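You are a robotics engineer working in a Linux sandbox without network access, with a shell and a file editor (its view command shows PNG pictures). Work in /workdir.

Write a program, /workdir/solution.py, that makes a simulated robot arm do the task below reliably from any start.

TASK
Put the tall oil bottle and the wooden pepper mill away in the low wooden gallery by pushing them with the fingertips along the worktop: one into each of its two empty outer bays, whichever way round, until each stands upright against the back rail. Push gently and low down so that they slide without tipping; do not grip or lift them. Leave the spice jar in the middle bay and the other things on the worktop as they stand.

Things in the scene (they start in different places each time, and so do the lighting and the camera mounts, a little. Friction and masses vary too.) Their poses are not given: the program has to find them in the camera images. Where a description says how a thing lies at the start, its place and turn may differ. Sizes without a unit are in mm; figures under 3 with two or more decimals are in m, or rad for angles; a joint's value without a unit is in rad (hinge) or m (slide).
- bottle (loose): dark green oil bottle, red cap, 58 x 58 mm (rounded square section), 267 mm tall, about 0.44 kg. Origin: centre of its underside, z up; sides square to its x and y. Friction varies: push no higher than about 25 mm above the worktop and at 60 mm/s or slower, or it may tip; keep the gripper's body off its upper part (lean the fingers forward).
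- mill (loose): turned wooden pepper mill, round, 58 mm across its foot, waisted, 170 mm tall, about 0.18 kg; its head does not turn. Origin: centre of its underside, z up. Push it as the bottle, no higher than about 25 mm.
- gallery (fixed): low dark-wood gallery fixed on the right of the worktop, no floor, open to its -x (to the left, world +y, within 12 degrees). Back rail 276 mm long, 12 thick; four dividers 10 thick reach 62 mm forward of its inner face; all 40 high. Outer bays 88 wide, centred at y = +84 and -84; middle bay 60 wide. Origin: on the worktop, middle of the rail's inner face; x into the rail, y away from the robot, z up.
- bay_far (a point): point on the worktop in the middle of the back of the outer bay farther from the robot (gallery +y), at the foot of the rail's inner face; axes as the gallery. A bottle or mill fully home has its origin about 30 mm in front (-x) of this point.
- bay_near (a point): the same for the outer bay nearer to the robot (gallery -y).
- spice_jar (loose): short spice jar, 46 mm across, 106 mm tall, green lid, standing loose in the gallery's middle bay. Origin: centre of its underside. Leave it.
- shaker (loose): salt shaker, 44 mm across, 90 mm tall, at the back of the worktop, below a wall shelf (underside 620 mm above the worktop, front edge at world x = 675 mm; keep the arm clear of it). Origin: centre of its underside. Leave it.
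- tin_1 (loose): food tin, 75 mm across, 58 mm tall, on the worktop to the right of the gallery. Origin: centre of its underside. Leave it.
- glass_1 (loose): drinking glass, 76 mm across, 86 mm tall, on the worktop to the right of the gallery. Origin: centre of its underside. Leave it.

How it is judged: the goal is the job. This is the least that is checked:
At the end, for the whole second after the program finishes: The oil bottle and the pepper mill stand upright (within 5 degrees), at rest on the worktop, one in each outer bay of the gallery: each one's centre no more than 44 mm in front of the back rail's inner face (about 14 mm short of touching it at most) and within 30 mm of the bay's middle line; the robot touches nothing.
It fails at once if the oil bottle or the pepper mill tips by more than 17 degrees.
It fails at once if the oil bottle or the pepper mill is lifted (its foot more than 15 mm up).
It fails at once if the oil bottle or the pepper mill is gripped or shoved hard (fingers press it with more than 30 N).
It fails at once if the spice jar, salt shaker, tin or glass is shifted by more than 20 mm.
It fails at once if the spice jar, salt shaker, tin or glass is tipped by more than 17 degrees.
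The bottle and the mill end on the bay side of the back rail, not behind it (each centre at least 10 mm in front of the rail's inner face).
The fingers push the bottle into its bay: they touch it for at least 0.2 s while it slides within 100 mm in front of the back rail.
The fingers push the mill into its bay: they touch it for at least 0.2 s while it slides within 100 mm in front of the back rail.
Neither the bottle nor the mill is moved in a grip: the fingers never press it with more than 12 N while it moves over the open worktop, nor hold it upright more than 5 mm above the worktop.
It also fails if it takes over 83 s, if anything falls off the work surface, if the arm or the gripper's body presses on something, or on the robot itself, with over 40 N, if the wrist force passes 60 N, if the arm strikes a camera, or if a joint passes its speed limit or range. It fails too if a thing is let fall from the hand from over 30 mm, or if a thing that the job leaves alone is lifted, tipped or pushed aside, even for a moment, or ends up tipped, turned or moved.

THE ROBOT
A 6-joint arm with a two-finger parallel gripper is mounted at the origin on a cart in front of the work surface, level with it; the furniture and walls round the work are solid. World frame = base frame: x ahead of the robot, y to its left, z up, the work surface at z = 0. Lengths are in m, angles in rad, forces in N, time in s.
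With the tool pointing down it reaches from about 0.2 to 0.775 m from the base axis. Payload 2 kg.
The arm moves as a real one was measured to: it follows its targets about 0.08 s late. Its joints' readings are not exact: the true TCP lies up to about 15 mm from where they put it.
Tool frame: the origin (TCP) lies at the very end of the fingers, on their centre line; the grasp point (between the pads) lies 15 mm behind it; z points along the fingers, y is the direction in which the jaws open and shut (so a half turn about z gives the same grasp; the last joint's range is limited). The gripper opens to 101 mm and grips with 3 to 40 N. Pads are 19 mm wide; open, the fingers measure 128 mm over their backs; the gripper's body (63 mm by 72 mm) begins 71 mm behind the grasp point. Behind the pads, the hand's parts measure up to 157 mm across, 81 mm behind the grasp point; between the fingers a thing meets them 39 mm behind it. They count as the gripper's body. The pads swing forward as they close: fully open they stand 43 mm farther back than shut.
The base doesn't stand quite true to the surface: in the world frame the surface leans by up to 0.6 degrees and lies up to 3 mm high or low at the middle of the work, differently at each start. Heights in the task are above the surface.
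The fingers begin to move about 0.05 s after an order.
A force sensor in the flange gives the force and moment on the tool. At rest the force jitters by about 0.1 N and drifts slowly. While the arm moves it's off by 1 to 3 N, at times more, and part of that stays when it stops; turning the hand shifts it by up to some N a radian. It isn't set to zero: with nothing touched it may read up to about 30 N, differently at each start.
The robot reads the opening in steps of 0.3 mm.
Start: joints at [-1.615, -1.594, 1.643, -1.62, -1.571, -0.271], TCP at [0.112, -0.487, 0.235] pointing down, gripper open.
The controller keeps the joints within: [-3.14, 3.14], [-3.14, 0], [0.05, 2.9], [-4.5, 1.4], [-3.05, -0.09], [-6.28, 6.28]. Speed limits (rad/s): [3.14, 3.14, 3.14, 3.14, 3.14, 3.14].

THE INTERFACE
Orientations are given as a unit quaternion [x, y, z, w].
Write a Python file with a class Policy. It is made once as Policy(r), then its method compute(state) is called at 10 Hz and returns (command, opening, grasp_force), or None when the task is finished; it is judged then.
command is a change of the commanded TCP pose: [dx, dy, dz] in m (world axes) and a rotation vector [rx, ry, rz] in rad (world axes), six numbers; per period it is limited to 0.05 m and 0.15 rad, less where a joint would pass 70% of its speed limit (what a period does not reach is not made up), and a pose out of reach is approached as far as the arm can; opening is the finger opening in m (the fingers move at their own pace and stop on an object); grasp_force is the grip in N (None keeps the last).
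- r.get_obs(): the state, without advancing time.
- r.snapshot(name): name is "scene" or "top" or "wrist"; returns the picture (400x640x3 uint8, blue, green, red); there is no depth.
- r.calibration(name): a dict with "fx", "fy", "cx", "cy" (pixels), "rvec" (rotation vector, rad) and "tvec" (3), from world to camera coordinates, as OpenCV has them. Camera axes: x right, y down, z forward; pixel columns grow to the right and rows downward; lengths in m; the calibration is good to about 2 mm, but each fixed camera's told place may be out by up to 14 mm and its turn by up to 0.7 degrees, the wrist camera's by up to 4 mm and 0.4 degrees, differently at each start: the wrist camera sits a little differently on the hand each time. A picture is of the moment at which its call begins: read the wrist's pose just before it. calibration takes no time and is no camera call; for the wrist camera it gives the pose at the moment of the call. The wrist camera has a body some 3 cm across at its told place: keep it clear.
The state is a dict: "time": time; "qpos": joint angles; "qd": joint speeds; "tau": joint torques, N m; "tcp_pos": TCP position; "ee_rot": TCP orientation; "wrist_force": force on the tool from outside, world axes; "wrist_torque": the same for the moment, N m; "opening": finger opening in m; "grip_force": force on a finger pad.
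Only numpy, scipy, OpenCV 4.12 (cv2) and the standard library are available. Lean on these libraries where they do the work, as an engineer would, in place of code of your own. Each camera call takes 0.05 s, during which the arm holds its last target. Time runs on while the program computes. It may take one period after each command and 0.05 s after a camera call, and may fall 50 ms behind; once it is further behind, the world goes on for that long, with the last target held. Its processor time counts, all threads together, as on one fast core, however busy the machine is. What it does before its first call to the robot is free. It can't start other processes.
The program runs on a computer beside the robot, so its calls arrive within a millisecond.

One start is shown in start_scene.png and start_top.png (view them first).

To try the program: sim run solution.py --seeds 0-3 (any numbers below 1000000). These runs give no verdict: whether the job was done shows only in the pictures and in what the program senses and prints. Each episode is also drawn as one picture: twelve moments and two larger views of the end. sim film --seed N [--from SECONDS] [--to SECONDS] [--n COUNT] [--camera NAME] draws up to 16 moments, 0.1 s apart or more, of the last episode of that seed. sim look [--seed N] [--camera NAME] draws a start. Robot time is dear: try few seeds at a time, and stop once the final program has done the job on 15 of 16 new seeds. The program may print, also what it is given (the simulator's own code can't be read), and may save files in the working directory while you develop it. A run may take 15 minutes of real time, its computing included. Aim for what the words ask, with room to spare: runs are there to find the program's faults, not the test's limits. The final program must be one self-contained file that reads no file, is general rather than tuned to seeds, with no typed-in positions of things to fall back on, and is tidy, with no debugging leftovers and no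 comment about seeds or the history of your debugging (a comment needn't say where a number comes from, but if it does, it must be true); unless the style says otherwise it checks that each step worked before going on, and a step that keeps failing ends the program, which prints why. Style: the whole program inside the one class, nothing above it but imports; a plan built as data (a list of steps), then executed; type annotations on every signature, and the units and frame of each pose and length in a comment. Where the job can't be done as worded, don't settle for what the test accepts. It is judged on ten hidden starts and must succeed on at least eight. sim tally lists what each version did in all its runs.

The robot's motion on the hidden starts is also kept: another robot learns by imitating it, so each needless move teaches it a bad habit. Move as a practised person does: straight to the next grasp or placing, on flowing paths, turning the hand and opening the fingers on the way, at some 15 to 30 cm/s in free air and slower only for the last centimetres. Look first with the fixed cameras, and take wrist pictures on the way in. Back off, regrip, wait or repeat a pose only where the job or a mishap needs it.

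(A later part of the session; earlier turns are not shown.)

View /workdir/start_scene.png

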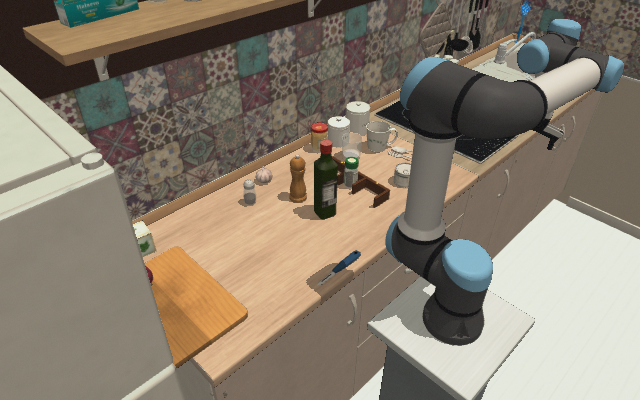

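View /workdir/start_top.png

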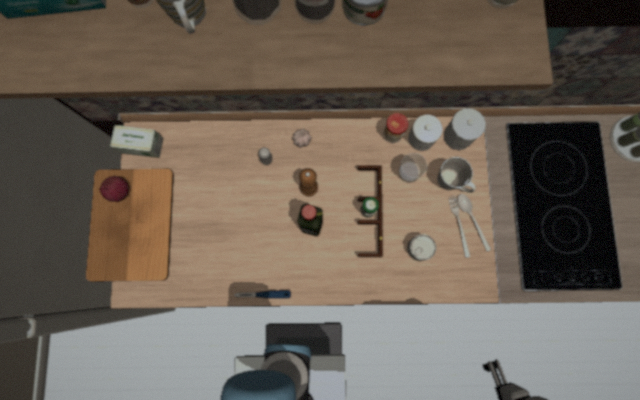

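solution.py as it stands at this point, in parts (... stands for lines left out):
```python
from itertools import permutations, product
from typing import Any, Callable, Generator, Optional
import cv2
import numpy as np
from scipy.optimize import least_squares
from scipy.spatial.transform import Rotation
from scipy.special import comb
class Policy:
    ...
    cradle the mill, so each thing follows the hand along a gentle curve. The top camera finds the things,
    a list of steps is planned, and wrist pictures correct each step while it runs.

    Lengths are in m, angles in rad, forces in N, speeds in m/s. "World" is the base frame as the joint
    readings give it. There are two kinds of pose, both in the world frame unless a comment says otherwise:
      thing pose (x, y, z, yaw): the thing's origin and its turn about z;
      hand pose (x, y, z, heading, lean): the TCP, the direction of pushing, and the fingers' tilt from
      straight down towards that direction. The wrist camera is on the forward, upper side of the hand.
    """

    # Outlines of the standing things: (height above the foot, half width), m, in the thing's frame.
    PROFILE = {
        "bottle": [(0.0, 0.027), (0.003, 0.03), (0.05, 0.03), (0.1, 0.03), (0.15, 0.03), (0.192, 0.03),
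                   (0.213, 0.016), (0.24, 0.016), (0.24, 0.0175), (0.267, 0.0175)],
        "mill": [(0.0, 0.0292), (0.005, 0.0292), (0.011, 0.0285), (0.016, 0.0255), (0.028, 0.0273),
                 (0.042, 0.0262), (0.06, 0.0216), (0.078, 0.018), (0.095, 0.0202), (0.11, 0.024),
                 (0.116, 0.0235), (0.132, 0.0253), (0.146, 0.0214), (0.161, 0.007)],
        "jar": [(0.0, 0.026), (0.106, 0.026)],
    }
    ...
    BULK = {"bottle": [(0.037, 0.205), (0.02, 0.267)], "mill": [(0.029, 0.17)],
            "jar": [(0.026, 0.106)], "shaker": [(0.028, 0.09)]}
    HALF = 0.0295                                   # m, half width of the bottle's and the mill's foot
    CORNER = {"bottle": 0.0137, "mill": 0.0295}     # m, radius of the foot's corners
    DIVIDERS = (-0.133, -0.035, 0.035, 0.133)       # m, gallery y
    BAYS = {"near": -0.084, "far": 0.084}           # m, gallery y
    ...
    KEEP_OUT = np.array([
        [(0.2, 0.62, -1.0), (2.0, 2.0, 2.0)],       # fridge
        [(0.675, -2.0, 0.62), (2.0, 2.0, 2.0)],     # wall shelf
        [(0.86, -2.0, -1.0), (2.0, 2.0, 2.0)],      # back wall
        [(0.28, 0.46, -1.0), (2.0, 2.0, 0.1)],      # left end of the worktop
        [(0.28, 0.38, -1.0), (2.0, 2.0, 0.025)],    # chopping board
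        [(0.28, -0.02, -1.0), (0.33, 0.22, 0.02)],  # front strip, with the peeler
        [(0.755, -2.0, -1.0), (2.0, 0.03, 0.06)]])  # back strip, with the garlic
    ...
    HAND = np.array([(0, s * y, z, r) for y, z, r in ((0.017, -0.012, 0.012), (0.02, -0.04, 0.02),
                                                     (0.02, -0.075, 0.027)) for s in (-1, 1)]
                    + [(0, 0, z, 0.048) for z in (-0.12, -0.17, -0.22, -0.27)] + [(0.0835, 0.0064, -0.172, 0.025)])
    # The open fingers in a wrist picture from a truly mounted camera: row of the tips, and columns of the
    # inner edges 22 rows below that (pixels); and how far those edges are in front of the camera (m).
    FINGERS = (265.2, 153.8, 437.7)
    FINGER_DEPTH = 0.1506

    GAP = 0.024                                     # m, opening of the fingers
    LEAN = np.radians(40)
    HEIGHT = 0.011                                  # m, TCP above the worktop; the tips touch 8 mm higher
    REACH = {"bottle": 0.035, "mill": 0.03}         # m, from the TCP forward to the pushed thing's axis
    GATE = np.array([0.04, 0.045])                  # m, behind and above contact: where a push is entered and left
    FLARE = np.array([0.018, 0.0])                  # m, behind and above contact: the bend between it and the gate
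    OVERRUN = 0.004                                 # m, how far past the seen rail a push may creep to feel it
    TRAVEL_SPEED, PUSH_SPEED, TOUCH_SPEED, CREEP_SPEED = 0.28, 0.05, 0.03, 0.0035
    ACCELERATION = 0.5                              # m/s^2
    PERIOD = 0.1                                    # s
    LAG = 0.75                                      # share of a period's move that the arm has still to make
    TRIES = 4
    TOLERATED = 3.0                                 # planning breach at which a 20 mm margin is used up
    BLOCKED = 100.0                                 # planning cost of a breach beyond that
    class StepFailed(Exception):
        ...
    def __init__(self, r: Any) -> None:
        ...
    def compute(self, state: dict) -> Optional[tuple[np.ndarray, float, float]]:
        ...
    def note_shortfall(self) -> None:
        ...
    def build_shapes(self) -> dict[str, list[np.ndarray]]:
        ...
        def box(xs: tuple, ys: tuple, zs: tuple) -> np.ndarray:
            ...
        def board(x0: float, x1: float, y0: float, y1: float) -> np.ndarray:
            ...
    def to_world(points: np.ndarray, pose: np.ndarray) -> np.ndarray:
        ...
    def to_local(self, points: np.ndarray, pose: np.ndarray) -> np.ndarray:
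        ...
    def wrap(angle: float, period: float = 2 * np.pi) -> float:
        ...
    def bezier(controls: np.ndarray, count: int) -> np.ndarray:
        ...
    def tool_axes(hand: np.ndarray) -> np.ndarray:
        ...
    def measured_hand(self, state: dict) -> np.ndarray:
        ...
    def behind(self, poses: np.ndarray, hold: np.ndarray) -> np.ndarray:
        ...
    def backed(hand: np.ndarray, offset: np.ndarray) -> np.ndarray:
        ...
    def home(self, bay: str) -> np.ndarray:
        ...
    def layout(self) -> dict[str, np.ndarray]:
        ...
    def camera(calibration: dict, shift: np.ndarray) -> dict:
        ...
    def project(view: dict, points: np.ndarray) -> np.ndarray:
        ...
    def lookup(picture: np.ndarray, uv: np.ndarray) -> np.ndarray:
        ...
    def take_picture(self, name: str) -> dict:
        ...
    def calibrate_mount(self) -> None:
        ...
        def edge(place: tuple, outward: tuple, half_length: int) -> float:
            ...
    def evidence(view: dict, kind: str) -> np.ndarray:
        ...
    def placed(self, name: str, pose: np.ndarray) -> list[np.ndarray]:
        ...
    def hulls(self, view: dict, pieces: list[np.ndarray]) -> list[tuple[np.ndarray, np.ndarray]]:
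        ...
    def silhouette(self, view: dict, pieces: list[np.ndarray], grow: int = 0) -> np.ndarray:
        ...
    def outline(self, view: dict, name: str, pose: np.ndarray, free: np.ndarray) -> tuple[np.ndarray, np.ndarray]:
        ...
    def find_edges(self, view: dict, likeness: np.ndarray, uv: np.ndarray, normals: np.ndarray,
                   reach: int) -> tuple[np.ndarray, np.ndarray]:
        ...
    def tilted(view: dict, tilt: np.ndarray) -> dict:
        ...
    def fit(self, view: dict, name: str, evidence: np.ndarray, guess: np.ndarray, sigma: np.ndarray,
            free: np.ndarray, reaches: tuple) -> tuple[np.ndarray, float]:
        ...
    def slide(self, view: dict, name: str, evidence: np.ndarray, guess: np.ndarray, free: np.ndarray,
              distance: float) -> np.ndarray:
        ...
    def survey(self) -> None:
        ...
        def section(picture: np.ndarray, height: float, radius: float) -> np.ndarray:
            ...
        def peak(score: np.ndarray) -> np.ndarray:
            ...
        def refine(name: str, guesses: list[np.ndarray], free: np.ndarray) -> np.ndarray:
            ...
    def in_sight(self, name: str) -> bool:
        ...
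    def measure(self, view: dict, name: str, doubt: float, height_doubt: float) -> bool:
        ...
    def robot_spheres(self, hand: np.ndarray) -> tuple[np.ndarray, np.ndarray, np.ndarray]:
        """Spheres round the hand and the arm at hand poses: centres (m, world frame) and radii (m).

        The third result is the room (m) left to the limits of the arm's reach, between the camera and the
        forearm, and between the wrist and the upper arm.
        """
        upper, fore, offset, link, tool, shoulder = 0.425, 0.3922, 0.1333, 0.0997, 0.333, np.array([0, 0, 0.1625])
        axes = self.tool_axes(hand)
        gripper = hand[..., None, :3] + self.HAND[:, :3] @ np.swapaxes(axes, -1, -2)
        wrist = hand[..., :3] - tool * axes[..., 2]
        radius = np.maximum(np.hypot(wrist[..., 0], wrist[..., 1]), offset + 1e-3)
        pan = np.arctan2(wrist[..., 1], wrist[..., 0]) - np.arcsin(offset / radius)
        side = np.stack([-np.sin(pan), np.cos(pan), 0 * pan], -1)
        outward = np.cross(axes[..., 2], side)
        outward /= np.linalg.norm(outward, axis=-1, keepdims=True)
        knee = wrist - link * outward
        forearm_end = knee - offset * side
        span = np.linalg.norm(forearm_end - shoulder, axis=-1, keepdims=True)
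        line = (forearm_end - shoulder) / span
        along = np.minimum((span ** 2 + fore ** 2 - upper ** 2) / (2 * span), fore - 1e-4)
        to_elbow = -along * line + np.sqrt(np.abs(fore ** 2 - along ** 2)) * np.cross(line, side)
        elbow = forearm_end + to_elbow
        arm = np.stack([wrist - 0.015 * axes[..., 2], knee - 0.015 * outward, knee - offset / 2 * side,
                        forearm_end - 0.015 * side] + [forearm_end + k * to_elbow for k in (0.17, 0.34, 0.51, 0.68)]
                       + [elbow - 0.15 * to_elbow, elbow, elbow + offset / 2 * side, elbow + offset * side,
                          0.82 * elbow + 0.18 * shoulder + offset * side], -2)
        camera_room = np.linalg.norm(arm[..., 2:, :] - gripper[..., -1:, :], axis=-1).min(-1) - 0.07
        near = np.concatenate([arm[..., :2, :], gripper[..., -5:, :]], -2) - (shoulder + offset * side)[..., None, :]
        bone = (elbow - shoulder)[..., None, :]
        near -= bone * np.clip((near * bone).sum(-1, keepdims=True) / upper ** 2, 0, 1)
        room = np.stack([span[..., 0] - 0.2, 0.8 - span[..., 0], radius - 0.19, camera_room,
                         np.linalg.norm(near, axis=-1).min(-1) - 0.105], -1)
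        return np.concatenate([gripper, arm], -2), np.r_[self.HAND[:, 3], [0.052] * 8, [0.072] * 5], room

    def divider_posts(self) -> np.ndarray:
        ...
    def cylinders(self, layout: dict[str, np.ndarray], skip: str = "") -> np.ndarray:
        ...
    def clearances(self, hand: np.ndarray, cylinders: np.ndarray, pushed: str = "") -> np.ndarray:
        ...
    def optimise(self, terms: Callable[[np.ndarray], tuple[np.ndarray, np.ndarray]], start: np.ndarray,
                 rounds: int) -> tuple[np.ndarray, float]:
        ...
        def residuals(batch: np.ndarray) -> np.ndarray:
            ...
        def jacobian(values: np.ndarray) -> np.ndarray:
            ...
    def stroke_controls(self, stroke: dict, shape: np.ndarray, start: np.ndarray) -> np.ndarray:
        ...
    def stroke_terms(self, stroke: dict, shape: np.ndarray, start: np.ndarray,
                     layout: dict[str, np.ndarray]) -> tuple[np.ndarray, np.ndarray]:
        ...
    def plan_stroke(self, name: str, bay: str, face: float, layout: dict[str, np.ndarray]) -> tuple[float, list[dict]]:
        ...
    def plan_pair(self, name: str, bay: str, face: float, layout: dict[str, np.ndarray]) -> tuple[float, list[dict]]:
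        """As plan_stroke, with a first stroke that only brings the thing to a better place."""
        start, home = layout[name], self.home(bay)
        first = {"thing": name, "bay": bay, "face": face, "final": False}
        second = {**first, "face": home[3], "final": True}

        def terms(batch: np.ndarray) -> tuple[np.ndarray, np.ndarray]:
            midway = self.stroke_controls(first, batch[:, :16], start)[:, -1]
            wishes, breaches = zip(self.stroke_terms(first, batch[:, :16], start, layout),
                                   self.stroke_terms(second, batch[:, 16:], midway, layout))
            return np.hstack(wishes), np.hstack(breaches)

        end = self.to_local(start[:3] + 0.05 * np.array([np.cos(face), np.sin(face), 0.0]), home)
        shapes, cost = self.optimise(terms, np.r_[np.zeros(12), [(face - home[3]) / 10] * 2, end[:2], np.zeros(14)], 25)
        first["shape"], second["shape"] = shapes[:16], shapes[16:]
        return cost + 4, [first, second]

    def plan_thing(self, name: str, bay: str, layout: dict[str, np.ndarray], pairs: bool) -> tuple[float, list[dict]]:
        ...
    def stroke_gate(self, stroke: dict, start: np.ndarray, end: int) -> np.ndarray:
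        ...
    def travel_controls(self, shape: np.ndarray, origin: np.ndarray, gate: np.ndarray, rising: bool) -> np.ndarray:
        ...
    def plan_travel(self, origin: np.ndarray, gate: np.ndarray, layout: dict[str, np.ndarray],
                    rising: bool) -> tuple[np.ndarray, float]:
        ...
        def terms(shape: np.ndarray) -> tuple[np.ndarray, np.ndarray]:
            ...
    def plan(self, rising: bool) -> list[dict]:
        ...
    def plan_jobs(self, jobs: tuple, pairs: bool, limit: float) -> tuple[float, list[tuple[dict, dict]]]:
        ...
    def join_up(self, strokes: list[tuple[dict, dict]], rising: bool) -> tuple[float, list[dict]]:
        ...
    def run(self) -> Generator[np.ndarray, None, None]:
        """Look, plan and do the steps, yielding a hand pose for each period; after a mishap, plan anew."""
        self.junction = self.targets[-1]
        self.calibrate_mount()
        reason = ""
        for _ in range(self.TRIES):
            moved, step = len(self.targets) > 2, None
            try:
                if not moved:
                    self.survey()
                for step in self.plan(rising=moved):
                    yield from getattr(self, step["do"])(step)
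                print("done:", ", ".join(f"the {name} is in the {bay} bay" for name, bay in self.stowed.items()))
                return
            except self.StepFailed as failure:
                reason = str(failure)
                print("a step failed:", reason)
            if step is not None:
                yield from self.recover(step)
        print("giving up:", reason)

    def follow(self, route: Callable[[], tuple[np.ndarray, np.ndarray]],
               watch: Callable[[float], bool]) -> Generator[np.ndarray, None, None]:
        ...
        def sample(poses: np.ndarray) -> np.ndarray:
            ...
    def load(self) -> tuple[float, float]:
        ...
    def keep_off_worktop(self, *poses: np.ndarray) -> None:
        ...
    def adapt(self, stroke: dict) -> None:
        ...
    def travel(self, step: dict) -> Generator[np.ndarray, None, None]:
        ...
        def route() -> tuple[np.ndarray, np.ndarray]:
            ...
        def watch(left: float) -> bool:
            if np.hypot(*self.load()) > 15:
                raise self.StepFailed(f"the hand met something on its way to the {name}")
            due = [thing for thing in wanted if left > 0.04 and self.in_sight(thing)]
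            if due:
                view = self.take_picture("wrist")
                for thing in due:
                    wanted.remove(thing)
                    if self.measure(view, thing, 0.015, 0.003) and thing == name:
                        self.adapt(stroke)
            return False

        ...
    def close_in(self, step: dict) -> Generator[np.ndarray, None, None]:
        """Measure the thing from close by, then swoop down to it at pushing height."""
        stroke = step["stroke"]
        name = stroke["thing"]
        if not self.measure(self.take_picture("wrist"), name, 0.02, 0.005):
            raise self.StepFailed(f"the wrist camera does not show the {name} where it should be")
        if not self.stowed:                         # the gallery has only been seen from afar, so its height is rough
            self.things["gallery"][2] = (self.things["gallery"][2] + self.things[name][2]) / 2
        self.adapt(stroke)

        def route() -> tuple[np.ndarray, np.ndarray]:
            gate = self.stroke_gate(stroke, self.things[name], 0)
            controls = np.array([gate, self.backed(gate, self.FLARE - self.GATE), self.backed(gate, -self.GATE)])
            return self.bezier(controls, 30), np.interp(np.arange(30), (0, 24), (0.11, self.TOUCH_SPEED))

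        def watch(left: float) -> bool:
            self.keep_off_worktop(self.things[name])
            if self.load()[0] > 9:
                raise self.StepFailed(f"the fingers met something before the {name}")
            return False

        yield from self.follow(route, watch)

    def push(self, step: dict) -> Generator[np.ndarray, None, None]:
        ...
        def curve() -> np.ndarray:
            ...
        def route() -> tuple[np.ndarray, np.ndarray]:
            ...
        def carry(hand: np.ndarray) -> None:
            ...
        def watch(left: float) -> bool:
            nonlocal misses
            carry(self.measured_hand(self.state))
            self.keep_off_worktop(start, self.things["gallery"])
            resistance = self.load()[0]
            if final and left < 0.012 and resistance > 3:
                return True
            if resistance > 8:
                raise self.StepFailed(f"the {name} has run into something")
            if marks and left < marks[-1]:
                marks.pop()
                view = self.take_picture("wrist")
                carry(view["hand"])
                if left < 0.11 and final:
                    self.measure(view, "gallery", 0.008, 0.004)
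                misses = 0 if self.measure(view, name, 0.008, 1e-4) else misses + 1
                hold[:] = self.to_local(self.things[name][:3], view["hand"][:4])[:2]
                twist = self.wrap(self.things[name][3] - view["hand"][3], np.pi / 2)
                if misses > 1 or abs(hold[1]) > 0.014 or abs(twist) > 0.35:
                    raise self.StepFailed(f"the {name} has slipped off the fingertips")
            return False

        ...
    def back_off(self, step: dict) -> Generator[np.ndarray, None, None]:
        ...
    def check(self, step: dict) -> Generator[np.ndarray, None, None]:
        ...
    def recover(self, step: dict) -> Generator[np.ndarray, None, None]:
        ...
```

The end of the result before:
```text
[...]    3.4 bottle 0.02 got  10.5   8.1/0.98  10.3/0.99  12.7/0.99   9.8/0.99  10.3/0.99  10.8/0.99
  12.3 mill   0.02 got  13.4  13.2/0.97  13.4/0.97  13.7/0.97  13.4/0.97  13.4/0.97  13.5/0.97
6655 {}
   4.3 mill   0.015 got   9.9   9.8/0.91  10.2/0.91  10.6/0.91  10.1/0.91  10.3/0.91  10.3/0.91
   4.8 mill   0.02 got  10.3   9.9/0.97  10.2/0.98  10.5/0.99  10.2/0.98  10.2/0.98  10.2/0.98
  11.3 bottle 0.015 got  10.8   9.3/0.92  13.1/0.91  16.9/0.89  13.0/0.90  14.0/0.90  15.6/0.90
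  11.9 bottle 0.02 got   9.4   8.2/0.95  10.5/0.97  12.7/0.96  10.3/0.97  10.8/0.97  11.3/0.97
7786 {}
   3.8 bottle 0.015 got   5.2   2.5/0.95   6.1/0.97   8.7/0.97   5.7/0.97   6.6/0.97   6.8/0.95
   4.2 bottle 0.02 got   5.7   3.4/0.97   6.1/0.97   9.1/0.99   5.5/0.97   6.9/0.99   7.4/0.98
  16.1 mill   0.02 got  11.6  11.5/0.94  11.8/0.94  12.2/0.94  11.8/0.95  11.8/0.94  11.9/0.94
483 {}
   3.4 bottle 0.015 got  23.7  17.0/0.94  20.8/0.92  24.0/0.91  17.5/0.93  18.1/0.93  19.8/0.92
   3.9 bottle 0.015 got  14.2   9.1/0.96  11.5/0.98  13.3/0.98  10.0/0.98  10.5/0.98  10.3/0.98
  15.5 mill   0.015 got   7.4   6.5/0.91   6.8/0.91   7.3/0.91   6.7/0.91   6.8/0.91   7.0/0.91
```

```bash
cd /workdir; python3 - <<'E'
s=open('solution.py').read()
def rep(a,b):
    global s
    assert a in s,a
    s=s.replace(a,b)
rep('''        second = {**first, "face": home[3], "final": True}
''','''        second = {**first, "face": face + np.copysign(np.pi / 2, home[3] - face), "final": True}
''')
rep('''        first["shape"], second["shape"] = shapes[:16], shapes[16:]
''','''        first["shape"], second["shape"] = shapes[:16], shapes[16:]
        midway = self.stroke_controls(first, shapes[None, :16], start)[0, -1]
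        second["face"] = self.stroke_controls(second, shapes[None, 16:], midway)[0, 0, 3]
''')
rep("thing, 0.015, 0.003) and","thing, 0.015, 0.002) and")
rep("name, 0.02, 0.005):","name, 0.02, 0.012):")
rep('''        if not self.stowed:                         # the gallery has only been seen from afar, so its height is rough
            self.things["gallery"][2] = (self.things["gallery"][2] + self.things[name][2]) / 2
        self.adapt(stroke)
''','''        if not self.stowed:                         # the gallery's height is as yet rough: this one is better
            gallery = self.things["gallery"]
            gallery[2] += (0.6 if "gallery" in self.sighted else 1.0) * (self.things[name][2] - gallery[2])
        self.adapt(stroke)
        correction = self.stroke_gate(stroke, self.things[name], 0) - self.junction
        if np.linalg.norm(correction[:2]) > 0.035 or abs(correction[3]) > 0.4:
            raise self.StepFailed(f"the {name} stands too differently from the plan")
''')
rep('''                yield from self.recover(step)
        print("giving''','''                yield from self.recover(step)
            elif moved:
                break
        print("giving''')
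open('solution.py','w').write(s)
E
cat solution.py wrap.txt inj.txt > dev.py; sim run dev.py --seeds 30 2>&1 | cut -c1-190
```

```text
seed 30: ran (29.35 s, 2.15 s of it while the program computed)
  peaks (forces smoothed over 0.04 s; joint_speed as a share of its limit): {'wrist_N': 7.44, 'joint_speed': 0.48}
  printed:
    tag 7332 mount [0.  1.  2.2] {'gallery': array([ 473.3, -248. ,   -0. ,  -87.6]), 'bottle': array([539.6, -64.1,  -0. ,  48.6]), 'mill': array([409.3,  61.8,   0. ,   0.3]), 'shaker': ar
    0.0 travel {'thing': 'mill', 'bay': 'near', 'face': np.float64(-1.6758967832864338), 'final': True}
      3.8 travel gallery a=0.98 [-0.7 -0.4] [ 496.6 -244.2    0.4  -88.2] d [23.3  3.8  0.4 -0.6] rel 
      5.4 travel mill a=0.82 [-0.9 -1.4] [425.9  74.4  -2.6   0.3] d [-6.7  8.8 -3.  -0. ] rel [  73.2   -2.2 -139.3    5. ]
      5.8 close_in mill a=0.93 [-0.7 -1.2] [426.3  72.4  -0.5   0.3] d [ 0.4 -2.   2.  -0. ] rel [ 75.5  -0.8 -68.4   4. ]
    6.8 push {'thing': 'mill', 'bay': 'near', 'face': np.float64(-1.6758967832864338), 'final': True}
      7.3 push mill a=0.73 [-0.7 -1.4] [426.2  54.1  -0.5 -93.2] d [ 1.  -1.4  0.  -0. ] rel [ 31.4   1.1 -11.   -0. ]
      8.8 push mill a=0.70 [-0.8 -1.4] [420.4 -19.5  -0.4 -92.7] d [ 0.1  0.   0.  -0. ] rel [ 31.3   1.1 -11.   -0. ]
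      10.3 push mill a=0.63 [-0.9 -1.4] [416.2 -89.3  -0.3 -91.7] d [-0.1 -0.   0.  -0. ] rel [ 31.4   1.  -11.   -0. ]
      11.3 push gallery a=0.89 [-0.8 -1.6] [ 493.7 -243.1    1.5  -87.9] d [-2.9  1.1  1.6  0.3] rel 
      11.3 push mill a=0.58 [-0.9 -1.6] [ 414.2 -139.1   -0.2  -90.7] d [ 0.2  0.1  0.  -0. ] rel [ 31.3   1.2 -11.   -0. ]
      12.3 push gallery a=0.93 [-0.8 -1.8] [ 494.  -243.8    2.4  -88. ] d [ 0.3 -0.8  0.9 -0. ] rel 
      12.3 push mill a=0.74 [-1.  -1.9] [ 410.5 -183.5    1.3  -89.3] d [-0.1  0.1  0.  -0. ] rel [ 31.2   1.1 -10.5  -0. ]
      14.9 check mill a=0.90 [-1.5 -1.7] [ 408.5 -216.4    4.8  -88.1] d [-0.6  3.3  2.5 -0. ] rel [ 57.3   0.5 -35.4   0. ]
      14.9 check gallery a=1.00 [-1.2 -1.9] [ 493.7 -242.4    3.8  -88.1] d [-0.3  1.4  1.4 -0.1] rel 
    the mill is home: -0.6 mm off the rail and -0.2 mm off the middle of its bay
    14.9 travel {'thing': 'bottle', 'bay': 'far', 'face': np.float64(-0.7221571993033433), 'final': False}
      15.9 travel bottle a=0.81 [ 0.7 -1.3] [567.1 -54.6  -5.1  53.6] d [11.  -3.1 -2.6  5. ] rel [ 69.1  73.7 -87.8  19.2]
      16.2 close_in bottle a=0.96 [ 0.6 -1.3] [563.  -54.6   3.6  50.6] d [-4.1  0.   8.7 -3. ] rel [ 79.6   6.4 -61.4   0.1]
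    17.4 push {'thing': 'bottle', 'bay': 'far', 'face': np.float64(-0.7221571993033433), 'final': False}
      17.9 push bottle a=0.73 [ 0.6 -1.4] [578.5 -70.3   3.6 -41. ] d [-0.  -1.8  0.   0.2] rel [ 36.1  -1.3 -11.    0.2]
      20.1 check bottle a=0.94 [-0.1 -1.9] [609.2 -98.4   6.2 -42.4] d [-0.7  1.2  2.5 -0.1] rel [ 64.6  -0.9 -35.5  -0.1]
    20.1 travel {'thing': 'bottle', 'bay': 'far', 'face': np.float64(-2.301101050136136), 'final': True}
      22.0 close_in bottle a=1.00 [-0.1 -2.2] [604.5 -99.5   5.2 -42.7] d [-4.7 -1.2 -1.1 -0.3] rel [ 83.2  -1.4 -71.5  -3.8]
    23.1 push {'thing': 'bottle', 'bay': 'far', 'face': np.float64(-2.301101050136136), 'final': True}
      23.6 push bottle a=1.00 [-0.1 -2.3] [ 595.2 -117.     4.9 -127.8] d [ 0.8 -1.4 -0.  -0.2] rel [ 35.6   1.5 -11.1  -0.2]
      24.4 push gallery a=1.00 [-0.1 -2.2] [ 492.9 -243.1    5.4  -87.6] d [-0.8 -0.7  1.6  0.5] rel 
      24.4 push bottle a=1.00 [-0.  -2.3] [ 583.3 -144.3    4.6 -112.2] d [ 0.1 -0.1 -0.  -0.2] rel [ 35.7   1.6 -11.1  -0.2]
      25.4 push gallery a=1.00 [-0.  -2.3] [ 493.8 -243.3    5.5  -87.6] d [ 0.9 -0.2  0.1  0. ] rel 
      25.4 push bottle a=1.00 [ 0.1 -2.3] [ 574.3 -180.7    5.3  -93.1] d [ 0.1  0.  -0.  -0. ] rel [ 35.6   1.7 -10.8  -0. ]
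      28.0 check bottle a=0.97 [ 0.1 -2.2] [ 575.4 -211.     5.7  -87.9] d [-1.3  0.6  0.2  0. ] rel [ 74.2   0.5 -55.5   0. ]
      28.0 check gallery a=0.99 [ 0.  -2.2] [ 492.8 -242.3    6.3  -87.8] d [-1.   1.   0.8 -0.2] rel 
    the bottle is home: -1.5 mm off the rail and -0.2 mm off the middle of its bay
    done: the mill is in the near bay, the bottle is in the far bay
seed 30 drawn, picture: /workdir/pics/film_16_30.png
1 run
```

```bash
cd /workdir; sed -i 's/self.measure(view, name, 0.008, 1e-4)/self.measure(view, name, 0.008, 0.002)/' solution.py
cat > inj.txt <<'E'

B3=Policy
class Policy(B3):
    t1=None;t2=None
    def load(s):
        a,b=B3.load(s);t=s.state['time']
        if s.cur=='push':
            n=s.n;d=s.to_local(s.things[n][:3],s.things['gallery'])[0]
            if n=='bottle' and d>-.13 and s.t1 in(None,t): s.t1=t;return 9,0
            if n=='mill' and d>-.038 and s.t2 in(None,t): s.t2=t;return 4,0
        return a,b
    def push(s,step):
        s.n=step['stroke']['thing'];yield from Base.push(s,step)
E
cat solution.py wrap.txt inj.txt > dev.py; sim run dev.py --seeds 38 2>&1 | cut -c1-190
```

```text
seed 38: ran (24.9 s, 0.95 s of it while the program computed)
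  peaks (forces smoothed over 0.04 s; joint_speed as a share of its limit): {'wrist_N': 6.33, 'joint_speed': 0.46}
  printed:
    tag 8914 mount [ 0.7  1.7 -0.4] {'gallery': array([ 589.1, -160.8,    0. ,  -86.9]), 'bottle': array([552.5,  14.3,  -0. ,   2.7]), 'mill': array([654.6,   2. ,   0. ,  -0.4]), 'shaker':
    0.0 travel {'thing': 'bottle', 'bay': 'near', 'face': np.float64(-1.5242994561951253), 'final': True}
      2.8 travel gallery a=0.98 [-0.6 -1.1] [ 583.6 -166.1    4.6  -87.5] d [-5.5 -5.2  4.6 -0.6] rel 
      3.8 travel bottle a=0.94 [ 0.  -1.9] [545.4   7.8   5.3  -4.6] d [-1.5 -1.2  0.7 -7.2] rel [  72.5   37.4 -100.    -7.8]
      4.1 close_in bottle a=0.95 [ 0.1 -1.8] [546.3   7.8   6.2  -4.4] d [0.8 0.  1.  0.2] rel [ 76.3   3.2 -61.1  -1.1]
    5.2 push {'thing': 'bottle', 'bay': 'near', 'face': np.float64(-1.5242994561951253), 'final': True}
      5.7 push bottle a=1.00 [ 0.1 -1.8] [ 544.3   -9.8    6.3 -100. ] d [ 2.  -0.2  0.1  0.2] rel [ 34.8   2.  -10.9   0.2]
    a step failed: the bottle has run into something
      7.2 back_off bottle a=0.97 [ 0.2 -1.6] [ 525.4  -42.9    6.2 -105. ] d [-2.8 -1.6  0.2  0.1] rel [ 73.3   0.8 -55.4   0.2]
    7.2 travel {'thing': 'bottle', 'bay': 'near', 'face': np.float64(-1.8329769430429528), 'final': True}
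      8.4 close_in bottle a=0.97 [ 0.3 -1.4] [ 525.4  -42.9    6.9 -104.8] d [-0.1  0.   0.6  0.3] rel [ 79.8  -0.2 -66.1   0.3]
    9.4 push {'thing': 'bottle', 'bay': 'near', 'face': np.float64(-1.8329769430429528), 'final': True}
      9.9 push gallery a=1.00 [ 0.3 -1.4] [ 583.5 -166.2    6.5  -87.2] d [-0.1 -0.1  0.2  0.2] rel 
      9.9 push bottle a=0.98 [ 0.3 -1.4] [ 518.5  -58.     6.6 -104.3] d [ 2.  -0.3 -0.2 -0. ] rel [ 34.8   2.  -11.2  -0. ]
      11.2 push gallery a=0.99 [ 0.2 -1.4] [ 585.1 -167.6    5.   -87.3] d [ 1.6 -1.4 -1.5 -0.1] rel 
      11.2 push bottle a=0.98 [ 0.2 -1.4] [ 498.5 -111.5    6.7  -93.7] d [-0.2 -0.1  0.  -0.4] rel [ 34.9   1.8 -11.1  -0.4]
      13.4 check bottle a=0.96 [ 0.1 -1.4] [ 499.1 -142.4    6.2  -87.8] d [-0.8  0.8  1.2 -0.2] rel [ 63.7   1.1 -36.8  -0.1]
      13.4 check gallery a=0.98 [ 0.  -1.6] [ 585.1 -167.3    5.6  -87.4] d [ 0.   0.3  0.6 -0. ] rel 
    the bottle is home: -0.8 mm off the rail and -0.8 mm off the middle of its bay
    13.4 travel {'thing': 'mill', 'bay': 'far', 'face': np.float64(-1.340555165430912), 'final': True}
      14.7 close_in mill a=0.99 [ 1.4 -2.2] [646.2  -5.4   9.   -0.4] d [-1.4 -0.8  3.7 -0. ] rel [ 72.8   0.7 -59.1  -9.1]
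    15.8 push {'thing': 'mill', 'bay': 'far', 'face': np.float64(-1.340555165430912), 'final': True}
      16.2 push mill a=0.98 [ 1.3 -2.4] [649.8 -24.7   8.7 -80.5] d [-0.1 -0.8  0.1  0. ] rel [ 30.7  -0.2 -10.9   0. ]
      17.0 push gallery a=0.99 [ 1.2 -2.2] [ 584.9 -165.8    8.5  -87.2] d [-0.3  1.6  2.9  0.2] rel 
      17.0 push mill a=1.00 [ 1.1 -2.4] [656.4 -58.6   9.  -81.7] d [-0.  -0.   1.4  0. ] rel [30.8 -0.2 -9.8  0. ]
      17.9 push gallery a=0.95 [ 0.9 -2.2] [ 585.3 -166.2    8.5  -87.1] d [ 0.4 -0.4  0.   0.1] rel 
      17.9 push mill a=0.98 [ 0.9 -2.4] [ 663.5 -102.     9.5  -84.3] d [ 0.  -0.1  0.9  0. ] rel [30.8 -0.2 -9.7  0. ]
      19.4 check mill a=0.90 [ 1.  -2.6] [ 665.1 -126.5   10.3  -86.2] d [-1.7 -0.8  1.8 -0. ] rel [ 69.9  -2.2 -53.9   0.1]
      19.4 check gallery a=1.00 [ 0.9 -2.3] [ 583.8 -166.3    9.   -87.1] d [-1.5 -0.2  0.5 -0. ] rel 
    a step failed: the mill is 6.2 mm off the rail and -0.8 mm off the middle of its bay
      19.4 check mill a=0.92 [ 0.9 -2.5] [ 665.2 -126.3   10.7  -86.2] d [ 0.   0.2  0.5 -0. ] rel [ 69.8  -2.1 -53.6   0.1]
    19.4 travel {'thing': 'mill', 'bay': 'far', 'face': np.float64(-1.4959781160775587), 'final': True}
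      20.3 close_in mill a=0.93 [ 1.4 -2.4] [ 664.8 -126.8   11.5  -86.2] d [-0.3 -0.6  0.8 -0. ] rel [ 75.7  -0.7 -66.4  -0.8]
    21.4 push {'thing': 'mill', 'bay': 'far', 'face': np.float64(-1.4959781160775587), 'final': True}
      23.6 check mill a=0.92 [ 1.  -2.7] [ 665.1 -134.3   10.6  -87. ] d [-1.3 -0.3  1.6 -0. ] rel [ 69.6  -1.3 -54.2   0. ]
      23.6 check gallery a=0.99 [ 0.9 -2.4] [ 583.8 -166.5    9.2  -87.1] d [ 0.  -0.1  0.2  0.1] rel 
    the mill is home: -1.6 mm off the rail and -1.2 mm off the middle of its bay
    done: the bottle is in the near bay, the mill is in the far bay
seed 38 drawn, picture: /workdir/pics/film_17_38.png
1 run
```

```bash
cd /workdir; sed -n '486,665p' solution.py; sed -n '900,1000p' solution.py; python3 - <<'E'
import ast
t=ast.parse(open('solution.py').read())
print([type(n).__name__ for n in t.body])
for n in ast.walk(t):
    if isinstance(n,ast.FunctionDef) and (n.returns is None or any(a.annotation is None and a.arg!='self' for a in n.args.args)): print('unannotated',n.name)
E
awk 'length>120' solution.py; python3 -m pyflakes solution.py 2>&1 | head
```

```text
        line = (forearm_end - shoulder) / span
        along = np.minimum((span ** 2 + fore ** 2 - upper ** 2) / (2 * span), fore - 1e-4)
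        to_elbow = -along * line + np.sqrt(np.abs(fore ** 2 - along ** 2)) * np.cross(line, side)
        elbow = forearm_end + to_elbow
        arm = np.stack([wrist - 0.015 * axes[..., 2], knee - 0.015 * outward, knee - offset / 2 * side,
                        forearm_end - 0.015 * side] + [forearm_end + k * to_elbow for k in (0.17, 0.34, 0.51, 0.68)]
                       + [elbow - 0.15 * to_elbow, elbow, elbow + offset / 2 * side, elbow + offset * side,
                          0.82 * elbow + 0.18 * shoulder + offset * side], -2)
        camera_room = np.linalg.norm(arm[..., 2:, :] - gripper[..., -1:, :], axis=-1).min(-1) - 0.07
        near = np.concatenate([arm[..., :2, :], gripper[..., -5:, :]], -2) - (shoulder + offset * side)[..., None, :]
        bone = (elbow - shoulder)[..., None, :]
        near -= bone * np.clip((near * bone).sum(-1, keepdims=True) / upper ** 2, 0, 1)
        room = np.stack([span[..., 0] - 0.2, 0.8 - span[..., 0], radius - 0.19, camera_room,
                         np.linalg.norm(near, axis=-1).min(-1) - 0.105], -1)
        return np.concatenate([gripper, arm], -2), np.r_[self.HAND[:, 3], [0.052] * 8, [0.072] * 5], room

    def divider_posts(self) -> np.ndarray:
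        """World points (m) along the dividers' centre lines."""
        return self.to_world(np.array([(x, y, 0) for y in self.DIVIDERS for x in (-0.057, -0.035, -0.012)]),
                             self.things["gallery"])

    def cylinders(self, layout: dict[str, np.ndarray], skip: str = "") -> np.ndarray:
        """Rows (x, y, radius, top), m, world frame, of the cylinders round the standing things."""
        return np.array([(pose[0], pose[1], radius, pose[2] + height) for name, pose in layout.items()
                         if name != skip for radius, height in self.BULK.get(name, ())])

    def clearances(self, hand: np.ndarray, cylinders: np.ndarray, pushed: str = "") -> np.ndarray:
        """The robot's distance (m) at hand poses to each cylinder, each keep-out box and each of its own limits,
        and the arm's distance to the top of the thing that is being pushed."""
        centres, radii, room = self.robot_spheres(hand)
        if pushed:
            radius, height = self.BULK[pushed][-1]
            top = self.backed(hand, np.array([-self.REACH[pushed], height - self.HEIGHT - radius / 2]))[..., None, :3]
            to_top = (np.linalg.norm(centres - top, axis=-1) - radii - radius)[..., len(self.HAND):]
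            room = np.concatenate([room, to_top.min(-1, keepdims=True)], -1)
        x, y, z = np.moveaxis(centres, -1, 0)[..., None]
        wide, high = np.hypot(x - cylinders[:, 0], y - cylinders[:, 1]) - cylinders[:, 2], z - cylinders[:, 3]
        round_things = np.where((wide > 0) & (high > 0), np.hypot(wide, high), np.maximum(wide, high))
        past_gallery = [(0.28, -2.0, -1.0), (2.0, self.things["gallery"][1] - 0.04, 0.12)]     # tin, glass and jars
        lows, tops = np.transpose([past_gallery, *self.KEEP_OUT], (1, 2, 0))
        boxes = np.max([np.maximum(low - v, v - top) for v, low, top in zip((x, y, z), lows, tops)], axis=0)
        return np.concatenate([(np.concatenate([round_things, boxes], -1) - radii[:, None]).min(-2), room], -1)

    def optimise(self, terms: Callable[[np.ndarray], tuple[np.ndarray, np.ndarray]], start: np.ndarray,
                 rounds: int) -> tuple[np.ndarray, float]:
        """Minimise a batched function that gives (wishes, breaches of margins); returns the values and their cost."""
        def residuals(batch: np.ndarray) -> np.ndarray:
            wishes, breaches = terms(batch)
            return np.concatenate([wishes, np.maximum(breaches, 0)], -1)

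        def jacobian(values: np.ndarray) -> np.ndarray:
            rows = residuals(values + np.eye(len(values) + 1, len(values)) * 1e-6)
            return (rows[:-1] - rows[-1]).T / 1e-6

        result = least_squares(lambda values: residuals(values[None])[0], start, jacobian, method="lm",
                               x_scale=1.0, ftol=3e-3, max_nfev=rounds)
        return result.x, float(result.cost + self.BLOCKED * (terms(result.x[None])[1].max() > self.TOLERATED))

    def stroke_controls(self, stroke: dict, shape: np.ndarray, start: np.ndarray) -> np.ndarray:
        """Control points (x, y, z, heading), world frame, of a pushed thing's curve from a thing pose.

        shape holds, in m (angles times 0.1 m), the four inner points' departures from the straight line,
        then the headings at the start (for the round mill only) and at the end, and, where the stroke
        is not the final one, the end's place in the frame of the home pose.
        """
        home = self.home(stroke["bay"])
        first, last = start + np.zeros((len(shape), 4)), home + np.zeros((len(shape), 4))
        if stroke["thing"] == "mill":
            first[:, 3] = home[3] + 10 * shape[:, 12]
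        else:
            first[:, 3] = stroke["face"] + self.wrap(first[:, 3] - stroke["face"], np.pi / 2)
        last[:, 3] += 10 * shape[:, 13]
        if not stroke["final"]:
            last[:, :3] = self.to_world(np.c_[shape[:, 14:16], np.zeros(len(shape))], home)
        controls = first[:, None] + np.linspace(0, 1, 6)[:, None] * (last - first)[:, None]
        controls[:, 1:5, [0, 1, 3]] += shape[:, :12].reshape(-1, 4, 3) * (1, 1, 10)
        return controls

    def stroke_terms(self, stroke: dict, shape: np.ndarray, start: np.ndarray,
                     layout: dict[str, np.ndarray]) -> tuple[np.ndarray, np.ndarray]:
        """Wishes and breaches for a batch of stroke shapes: short, smooth, steady on both fingers, and clear."""
        name = stroke["thing"]
        controls = self.stroke_controls(stroke, shape, start)
        poses = self.bezier(controls, 25)
        move, heading = np.diff(poses, axis=1), (poses[:, 1:, 3] + poses[:, :-1, 3]) / 2
        ahead = move[..., 0] * np.cos(heading) + move[..., 1] * np.sin(heading)
        aside = move[..., 1] * np.cos(heading) - move[..., 0] * np.sin(heading)
        length = np.hypot(ahead, aside) + 1e-4
        # Where the line of the pushing force crosses the fingertips (m), for a foot with a 26 mm radius of gyration.
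        lever = (0.026 ** 2 * move[..., 3] + self.HALF * aside) / length
        bends = np.diff(controls, 2, axis=1) * (1, 1, 0, 0.08)
        wishes = [12 * ahead, 12 * aside, 0.12 * aside / length, 8 * lever, 2.0 * move[..., 3],
                  4 * bends.reshape(len(shape), -1), 0.3 * shape[:, 12:13], 30 * shape[:, 13:14] * stroke["final"],
                  300 * np.maximum(np.abs(lever) - 0.011 * ahead / length, 0),
                  8 * np.maximum(np.abs(aside) - 0.45 * ahead, 0) / length]

        gaps = self.divider_posts()[:, :2] - poses[..., None, :2]
        c, s = np.cos(poses[..., 3:]), np.sin(poses[..., 3:])
        flat = self.HALF - self.CORNER[name]
        to_dividers = np.hypot(np.maximum(np.abs(gaps[..., 0] * c + gaps[..., 1] * s) - flat, 0),
                               np.maximum(np.abs(gaps[..., 1] * c - gaps[..., 0] * s) - flat, 0)
                               ).min(-1) - self.CORNER[name] - 0.005
        cylinders = self.cylinders(layout, name)
        to_things = (np.linalg.norm(poses[..., None, :2] - cylinders[:, :2], axis=-1) - cylinders[:, 2]).min(-1)
        low, high = self.KEEP_OUT[-3:, 0, :2], self.KEEP_OUT[-3:, 1, :2]
        to_strips = np.maximum(low - poses[..., None, :2], poses[..., None, :2] - high).max(-1).min(-1)
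        to_things = np.minimum(to_things, np.minimum(to_strips, poses[..., 0] - 0.27) + 0.008)
        hand = self.behind(poses[:, ::2], np.array([self.REACH[name], 0.0]))
        hand = np.concatenate([hand, self.backed(hand[:, [0, -1]], self.GATE)], 1)
        posts = np.c_[self.divider_posts()[::3, :2], np.tile((0.005, layout["gallery"][2] + 0.04), (4, 1))]
        clear = self.clearances(hand, np.vstack([cylinders, posts]), name)
        clear[..., len(cylinders):len(cylinders) + 4] += 0.012
        breaches = [300 * (0.012 - to_dividers), 150 * (self.BULK[name][0][0] + 0.02 - to_things),
                    150 * (0.02 - clear.reshape(len(shape), -1))]
        return np.concatenate(wishes, -1), np.concatenate(breaches, -1)

    def plan_stroke(self, name: str, bay: str, face: float, layout: dict[str, np.ndarray]) -> tuple[float, list[dict]]:
        """The cost of pushing a thing home in one stroke that sets out with the heading face, and the stroke."""
        start, home = layout[name], self.home(bay)
        stroke = {"thing": name, "bay": bay, "face": face, "final": True}
        chord = home[:2] - start[:2]
        leaving, arriving = (np.linalg.norm(chord) * np.array([np.cos(a), np.sin(a)]) - chord for a in (face, home[3]))
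        arch = np.c_[np.outer((0.15, 0.1, 0.03, 0), leaving) - np.outer((0, 0.1, 0.25, 0.2), arriving), np.zeros(4)]
        results = []
        for inner in (arch.ravel(), np.zeros(12)):
            results.append(self.optimise(lambda batch: self.stroke_terms(stroke, batch, start, layout),
                                         np.r_[inner, (face - home[3]) / 10, 0.0], 20))
            if not 1.5 < results[0][1] < 3 * self.BLOCKED:       # good as it is, or hopeless
                break
        stroke["shape"], cost = min(results, key=lambda result: result[1])
        return cost, [stroke]

    def plan_pair(self, name: str, bay: str, face: float, layout: dict[str, np.ndarray]) -> tuple[float, list[dict]]:
        """As plan_stroke, with a first stroke that only brings the thing to a better place."""
        start, home = layout[name], self.home(bay)
        first = {"thing": name, "bay": bay, "face": face, "final": False}
        second = {**first, "face": face + np.copysign(np.pi / 2, home[3] - face), "final": True}

        def terms(batch: np.ndarray) -> tuple[np.ndarray, np.ndarray]:
            midway = self.stroke_controls(first, batch[:, :16], start)[:, -1]
            wishes, breaches = zip(self.stroke_terms(first, batch[:, :16], start, layout),
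                                   self.stroke_terms(second, batch[:, 16:], midway, layout))
            return np.hstack(wishes), np.hstack(breaches)

        end = self.to_local(start[:3] + 0.05 * np.array([np.cos(face), np.sin(face), 0.0]), home)
        shapes, cost = self.optimise(terms, np.r_[np.zeros(12), [(face - home[3]) / 10] * 2, end[:2], np.zeros(14)], 25)
        first["shape"], second["shape"] = shapes[:16], shapes[16:]
        midway = self.stroke_controls(first, shapes[None, :16], start)[0, -1]
        second["face"] = self.stroke_controls(second, shapes[None, 16:], midway)[0, 0, 3]
        return cost + 4, [first, second]

    def plan_thing(self, name: str, bay: str, layout: dict[str, np.ndarray], pairs: bool) -> tuple[float, list[dict]]:
        """The cheapest strokes that put a thing into a bay, trying several headings to set out with."""
        start, home = layout[name], self.home(bay)
        to_go, aside, _ = -self.to_local(start[:3], home)
        bearing = home[3] + np.arctan2(aside, max(to_go - 0.06, 0.03))      # towards the mouth of the bay
        nearest = bearing + (self.wrap(start[3] - bearing, np.pi / 2) if name == "bottle" else 0.0)
        faces = nearest + np.array([0, -1, 1]) * (np.pi / 2 if name == "bottle" else 0.7)
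        best: tuple[float, list[dict]] = (np.inf, [])
        for planner, widest, enough in [(self.plan_stroke, 1.6, 0.7), (self.plan_pair, 1.9, 5.0)][:1 + pairs]:
            for face in faces[np.abs(faces - bearing) < widest]:
                if best[0] > enough:
                    best = min(best, planner(name, bay, face, layout), key=lambda way: way[0])
        return best

    def stroke_gate(self, stroke: dict, start: np.ndarray, end: int) -> np.ndarray:
        """Hand pose at the gate of a stroke's first (end = 0) or last (end = -1) point."""
        pose = self.stroke_controls(stroke, stroke["shape"][None], start)[0, end]
        return self.backed(self.behind(pose, np.array([self.REACH[stroke["thing"]], 0.0])), self.GATE)

    def travel_controls(self, shape: np.ndarray, origin: np.ndarray, gate: np.ndarray, rising: bool) -> np.ndarray:
        """Control points (hand poses) of a move to a gate, which it enters along the slope of the flare.

        shape holds, in m (angles times 0.2 m), the three middle points' departures from the straight line and
        the lengths of the end tangents. A rising move leaves its origin along the slope of the flare too.
        """
        controls = origin + np.linspace(0, 1, 7)[:, None] * (gate - origin) + np.zeros((len(shape), 1, 1))
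        controls[:, 2:5] += shape[:, :15].reshape(-1, 3, 5) * (1, 1, 1, 5, 5)
        lengths, slope = 0.4 + np.exp(np.clip(20 * shape[:, 15:17], -5, 2)), self.GATE - self.FLARE
        controls[:, 5] = gate + lengths[:, 1:] * (self.backed(gate, slope) - gate)
                inward = self.things["gallery"][3]
                path = np.vstack([path, path[-1] + self.OVERRUN * np.array([np.cos(inward), np.sin(inward), 0, 0, 0])])
            left = np.linalg.norm(path[:, :2] - path[-1, :2], axis=1)
            limits = np.clip(self.CREEP_SPEED + 2.5 * (left - self.OVERRUN * final), self.CREEP_SPEED, self.PUSH_SPEED)
            return path, np.r_[limits[:-1], 0.0]

        def carry(hand: np.ndarray) -> None:
            centre, poses = self.to_world(np.r_[hold, 0], hand[:4]), curve()
            height = poses[np.argmin(np.linalg.norm(poses[:, :2] - centre[:2], axis=1)), 2]
            self.things[name] = np.r_[centre[:2], height, hand[3]]

        def watch(left: float) -> bool:
            nonlocal misses
            carry(self.measured_hand(self.state))
            self.keep_off_worktop(start, self.things["gallery"])
            resistance = self.load()[0]
            if final and left < 0.012 and resistance > 3:
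                return True
            if resistance > 8:
                raise self.StepFailed(f"the {name} has run into something")
            if marks and left < marks[-1]:
                marks.pop()
                view = self.take_picture("wrist")
                carry(view["hand"])
                if left < 0.11 and final:
                    self.measure(view, "gallery", 0.008, 0.004)
                misses = 0 if self.measure(view, name, 0.008, 0.002) else misses + 1
                hold[:] = self.to_local(self.things[name][:3], view["hand"][:4])[:2]
                twist = self.wrap(self.things[name][3] - view["hand"][3], np.pi / 2)
                if misses > 1 or abs(hold[1]) > 0.014 or abs(twist) > 0.35:
                    raise self.StepFailed(f"the {name} has slipped off the fingertips")
            return False

        length = np.linalg.norm(np.diff(route()[0] * (1, 1, 1, 0.06, 0), axis=0), axis=1).sum()
        marks += [mark for mark in (0.035, 0.08, 0.13, 0.2, 0.27, 0.34, 0.41) if mark < length - 0.04] + [length - 0.02]
        yield from self.follow(route, watch)

    def back_off(self, step: dict) -> Generator[np.ndarray, None, None]:
        """Draw the fingers back and up from the thing they have pushed."""
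        self.speed, origin = 0.0, self.junction
        path = self.bezier(np.array([origin, self.backed(origin, self.FLARE), self.backed(origin, self.GATE)]), 30)
        limits = np.r_[np.full(29, 0.15), 0.0 if step["last"] else 0.12]
        yield from self.follow(lambda: (path, limits), lambda left: False)

    def check(self, step: dict) -> Generator[np.ndarray, None, None]:
        """See where a stroke has left its thing; the last stroke must leave it against the rail."""
        stroke = step["stroke"]
        name, view = stroke["thing"], self.take_picture("wrist")
        if not self.measure(view, name, 0.012, 0.002):
            raise self.StepFailed(f"the wrist camera does not show the {name} standing where it was pushed")
        if stroke["final"]:
            self.measure(view, "gallery", 0.008, 0.003)
            pose, home = self.things[name], self.home(stroke["bay"])
            ahead, aside, _ = self.to_local(pose[:3], home)
            twist = abs(self.wrap(pose[3] - home[3], np.pi / 2))
            gap = -ahead - (self.HALF - self.CORNER[name]) * (np.cos(twist) + np.sin(twist) - 1)
            place = f"{1000 * gap:.1f} mm off the rail and {1000 * aside:.1f} mm off the middle of its bay"
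            if gap > 0.004 or abs(aside) > 0.018:
                raise self.StepFailed(f"the {name} is {place}")
            print(f"the {name} is home: {place}")
            self.stowed[name] = stroke["bay"]
        yield from ()

    def recover(self, step: dict) -> Generator[np.ndarray, None, None]:
        """After a failed step, get the fingers clear and measure the step's thing afresh."""
        self.speed = 0.0
        if step["do"] == "travel":
            path = np.linspace(self.junction, self.targets[-4:][0], 10)
            yield from self.follow(lambda: (path, np.r_[np.full(9, 0.1), 0.0]), lambda left: False)
            return
        if step["do"] != "check":
            yield from self.back_off({"last": True})
        try:
            self.measure(self.take_picture("wrist"), step["stroke"]["thing"], 0.04, 0.002)
        except self.StepFailed as failure:
            print("a step failed:", failure)
['ImportFrom', 'ImportFrom', 'Import', 'Import', 'ImportFrom', 'ImportFrom', 'ImportFrom', 'ClassDef']
```

```bash
cd /workdir; python3 - <<'E'
s=open('solution.py').read()
def rep(a,b):
    global s
    assert a in s,a
    s=s.replace(a,b)
rep('''upper side of the hand.
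''','''upper side of the hand.
    A stroke is one unbroken push; the hand enters and leaves it at a gate, a little behind and above the thing.
''')
rep("0.28, 0.05, 0.03, 0.0035","0.28, 0.05, 0.03, 0.0035      # m/s")
rep("    LEAN = np.radians(40)\n","    LEAN = np.radians(40)                           # rad, tilt of the fingers while pushing\n")
rep("        upper, fore, offset, link","        # Lengths of the arm's links (m), and the shoulder's place (m, world frame).\n        upper, fore, offset, link")
rep("        gaps = self.divider_posts()","        # Distances (m) from the pushed thing's foot, and then from the robot, to what stands about.\n        gaps = self.divider_posts()")
rep("+ 4] += 0.012\n","+ 4] += 0.012     # the fingertips may come closer to the dividers\n")
rep("        to_strips = np.maximum(low","        to_strips = np.maximum(low")
rep("poses[..., 0] - 0.27) + 0.008)","poses[..., 0] - 0.27) + 0.008)   # and the front edge")
rep("        ahead, aside, _ = self.to_local(pose[:3], home)\n","        ahead, aside, _ = self.to_local(pose[:3], home)     # m, gallery axes\n")
open('solution.py','w').write(s)
E
awk 'length>120' solution.py; sim run solution.py --seeds 1000-1007
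```

```text
seed 1000: ran (28.46 s, 0.71 s of it while the program computed)
  peaks (forces smoothed over 0.04 s; joint_speed as a share of its limit): {'wrist_N': 4.89, 'joint_speed': 0.32}
  printed:
    the bottle is home: -1.4 mm off the rail and 0.0 mm off the middle of its bay
    the mill is home: -1.0 mm off the rail and -0.7 mm off the middle of its bay
    done: the bottle is in the near bay, the mill is in the far bay
seed 1001: ran (23.76 s, 0.51 s of it while the program computed)
  peaks (forces smoothed over 0.04 s; joint_speed as a share of its limit): {'wrist_N': 9.92, 'joint_speed': 0.46}
  printed:
    the mill is home: -0.8 mm off the rail and 0.1 mm off the middle of its bay
    the bottle is home: -1.6 mm off the rail and 0.1 mm off the middle of its bay
    done: the mill is in the near bay, the bottle is in the far bay
seed 1002: ran (23.53 s, 0.43 s of it while the program computed)
  peaks (forces smoothed over 0.04 s; joint_speed as a share of its limit): {'wrist_N': 5.0, 'joint_speed': 0.43}
  printed:
    the mill is home: -0.9 mm off the rail and -0.0 mm off the middle of its bay
    the bottle is home: -1.7 mm off the rail and 0.1 mm off the middle of its bay
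    done: the mill is in the near bay, the bottle is in the far bay
seed 1003: ran (27.41 s, 0.46 s of it while the program computed)
  peaks (forces smoothed over 0.04 s; joint_speed as a share of its limit): {'wrist_N': 10.55, 'joint_speed': 0.38}
  printed:
    the bottle is home: -0.5 mm off the rail and 0.5 mm off the middle of its bay
    the mill is home: -1.3 mm off the rail and 0.3 mm off the middle of its bay
    done: the bottle is in the far bay, the mill is in the near bay
seed 1004: ran (19.83 s, 0.73 s of it while the program computed)
  peaks (forces smoothed over 0.04 s; joint_speed as a share of its limit): {'wrist_N': 5.63, 'joint_speed': 0.47}
  printed:
    the bottle is home: -1.3 mm off the rail and -0.3 mm off the middle of its bay
    the mill is home: -1.2 mm off the rail and 0.1 mm off the middle of its bay
    done: the bottle is in the near bay, the mill is in the far bay
seed 1005: ran (19.67 s, 0.42 s of it while the program computed)
  peaks (forces smoothed over 0.04 s; joint_speed as a share of its limit): {'wrist_N': 5.68, 'joint_speed': 0.49}
  printed:
    the mill is home: -0.4 mm off the rail and 0.1 mm off the middle of its bay
    the bottle is home: -1.6 mm off the rail and -0.3 mm off the middle of its bay
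    done: the mill is in the near bay, the bottle is in the far bay
seed 1006: ran (24.8 s, 0.6 s of it while the program computed)
  peaks (forces smoothed over 0.04 s; joint_speed as a share of its limit): {'wrist_N': 13.06, 'joint_speed': 0.44}
  printed:
    the bottle is home: -1.6 mm off the rail and -0.6 mm off the middle of its bay
    the mill is home: -0.8 mm off the rail and -0.5 mm off the middle of its bay
    done: the bottle is in the near bay, the mill is in the far bay
seed 1007: ran (24.73 s, 0.43 s of it while the program computed)
  peaks (forces smoothed over 0.04 s; joint_speed as a share of its limit): {'wrist_N': 5.78, 'joint_speed': 0.42}
  printed:
    the bottle is home: -1.4 mm off the rail and 0.0 mm off the middle of its bay
    the mill is home: -1.5 mm off the rail and -0.5 mm off the middle of its bay
    done: the bottle is in the near bay, the mill is in the far bay
seed 1000 drawn, picture: /workdir/pics/film_25_1000.png
seed 1001 drawn, picture: /workdir/pics/film_25_1001.png
seed 1002 drawn, picture: /workdir/pics/film_25_1002.png
seed 1003 drawn, picture: /workdir/pics/film_25_1003.png
seed 1004 drawn, picture: /workdir/pics/film_25_1004.png
seed 1005 drawn, picture: /workdir/pics/film_25_1005.png
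seed 1006 drawn, picture: /workdir/pics/film_25_1006.png
seed 1007 drawn, picture: /workdir/pics/film_25_1007.png
8 run
```

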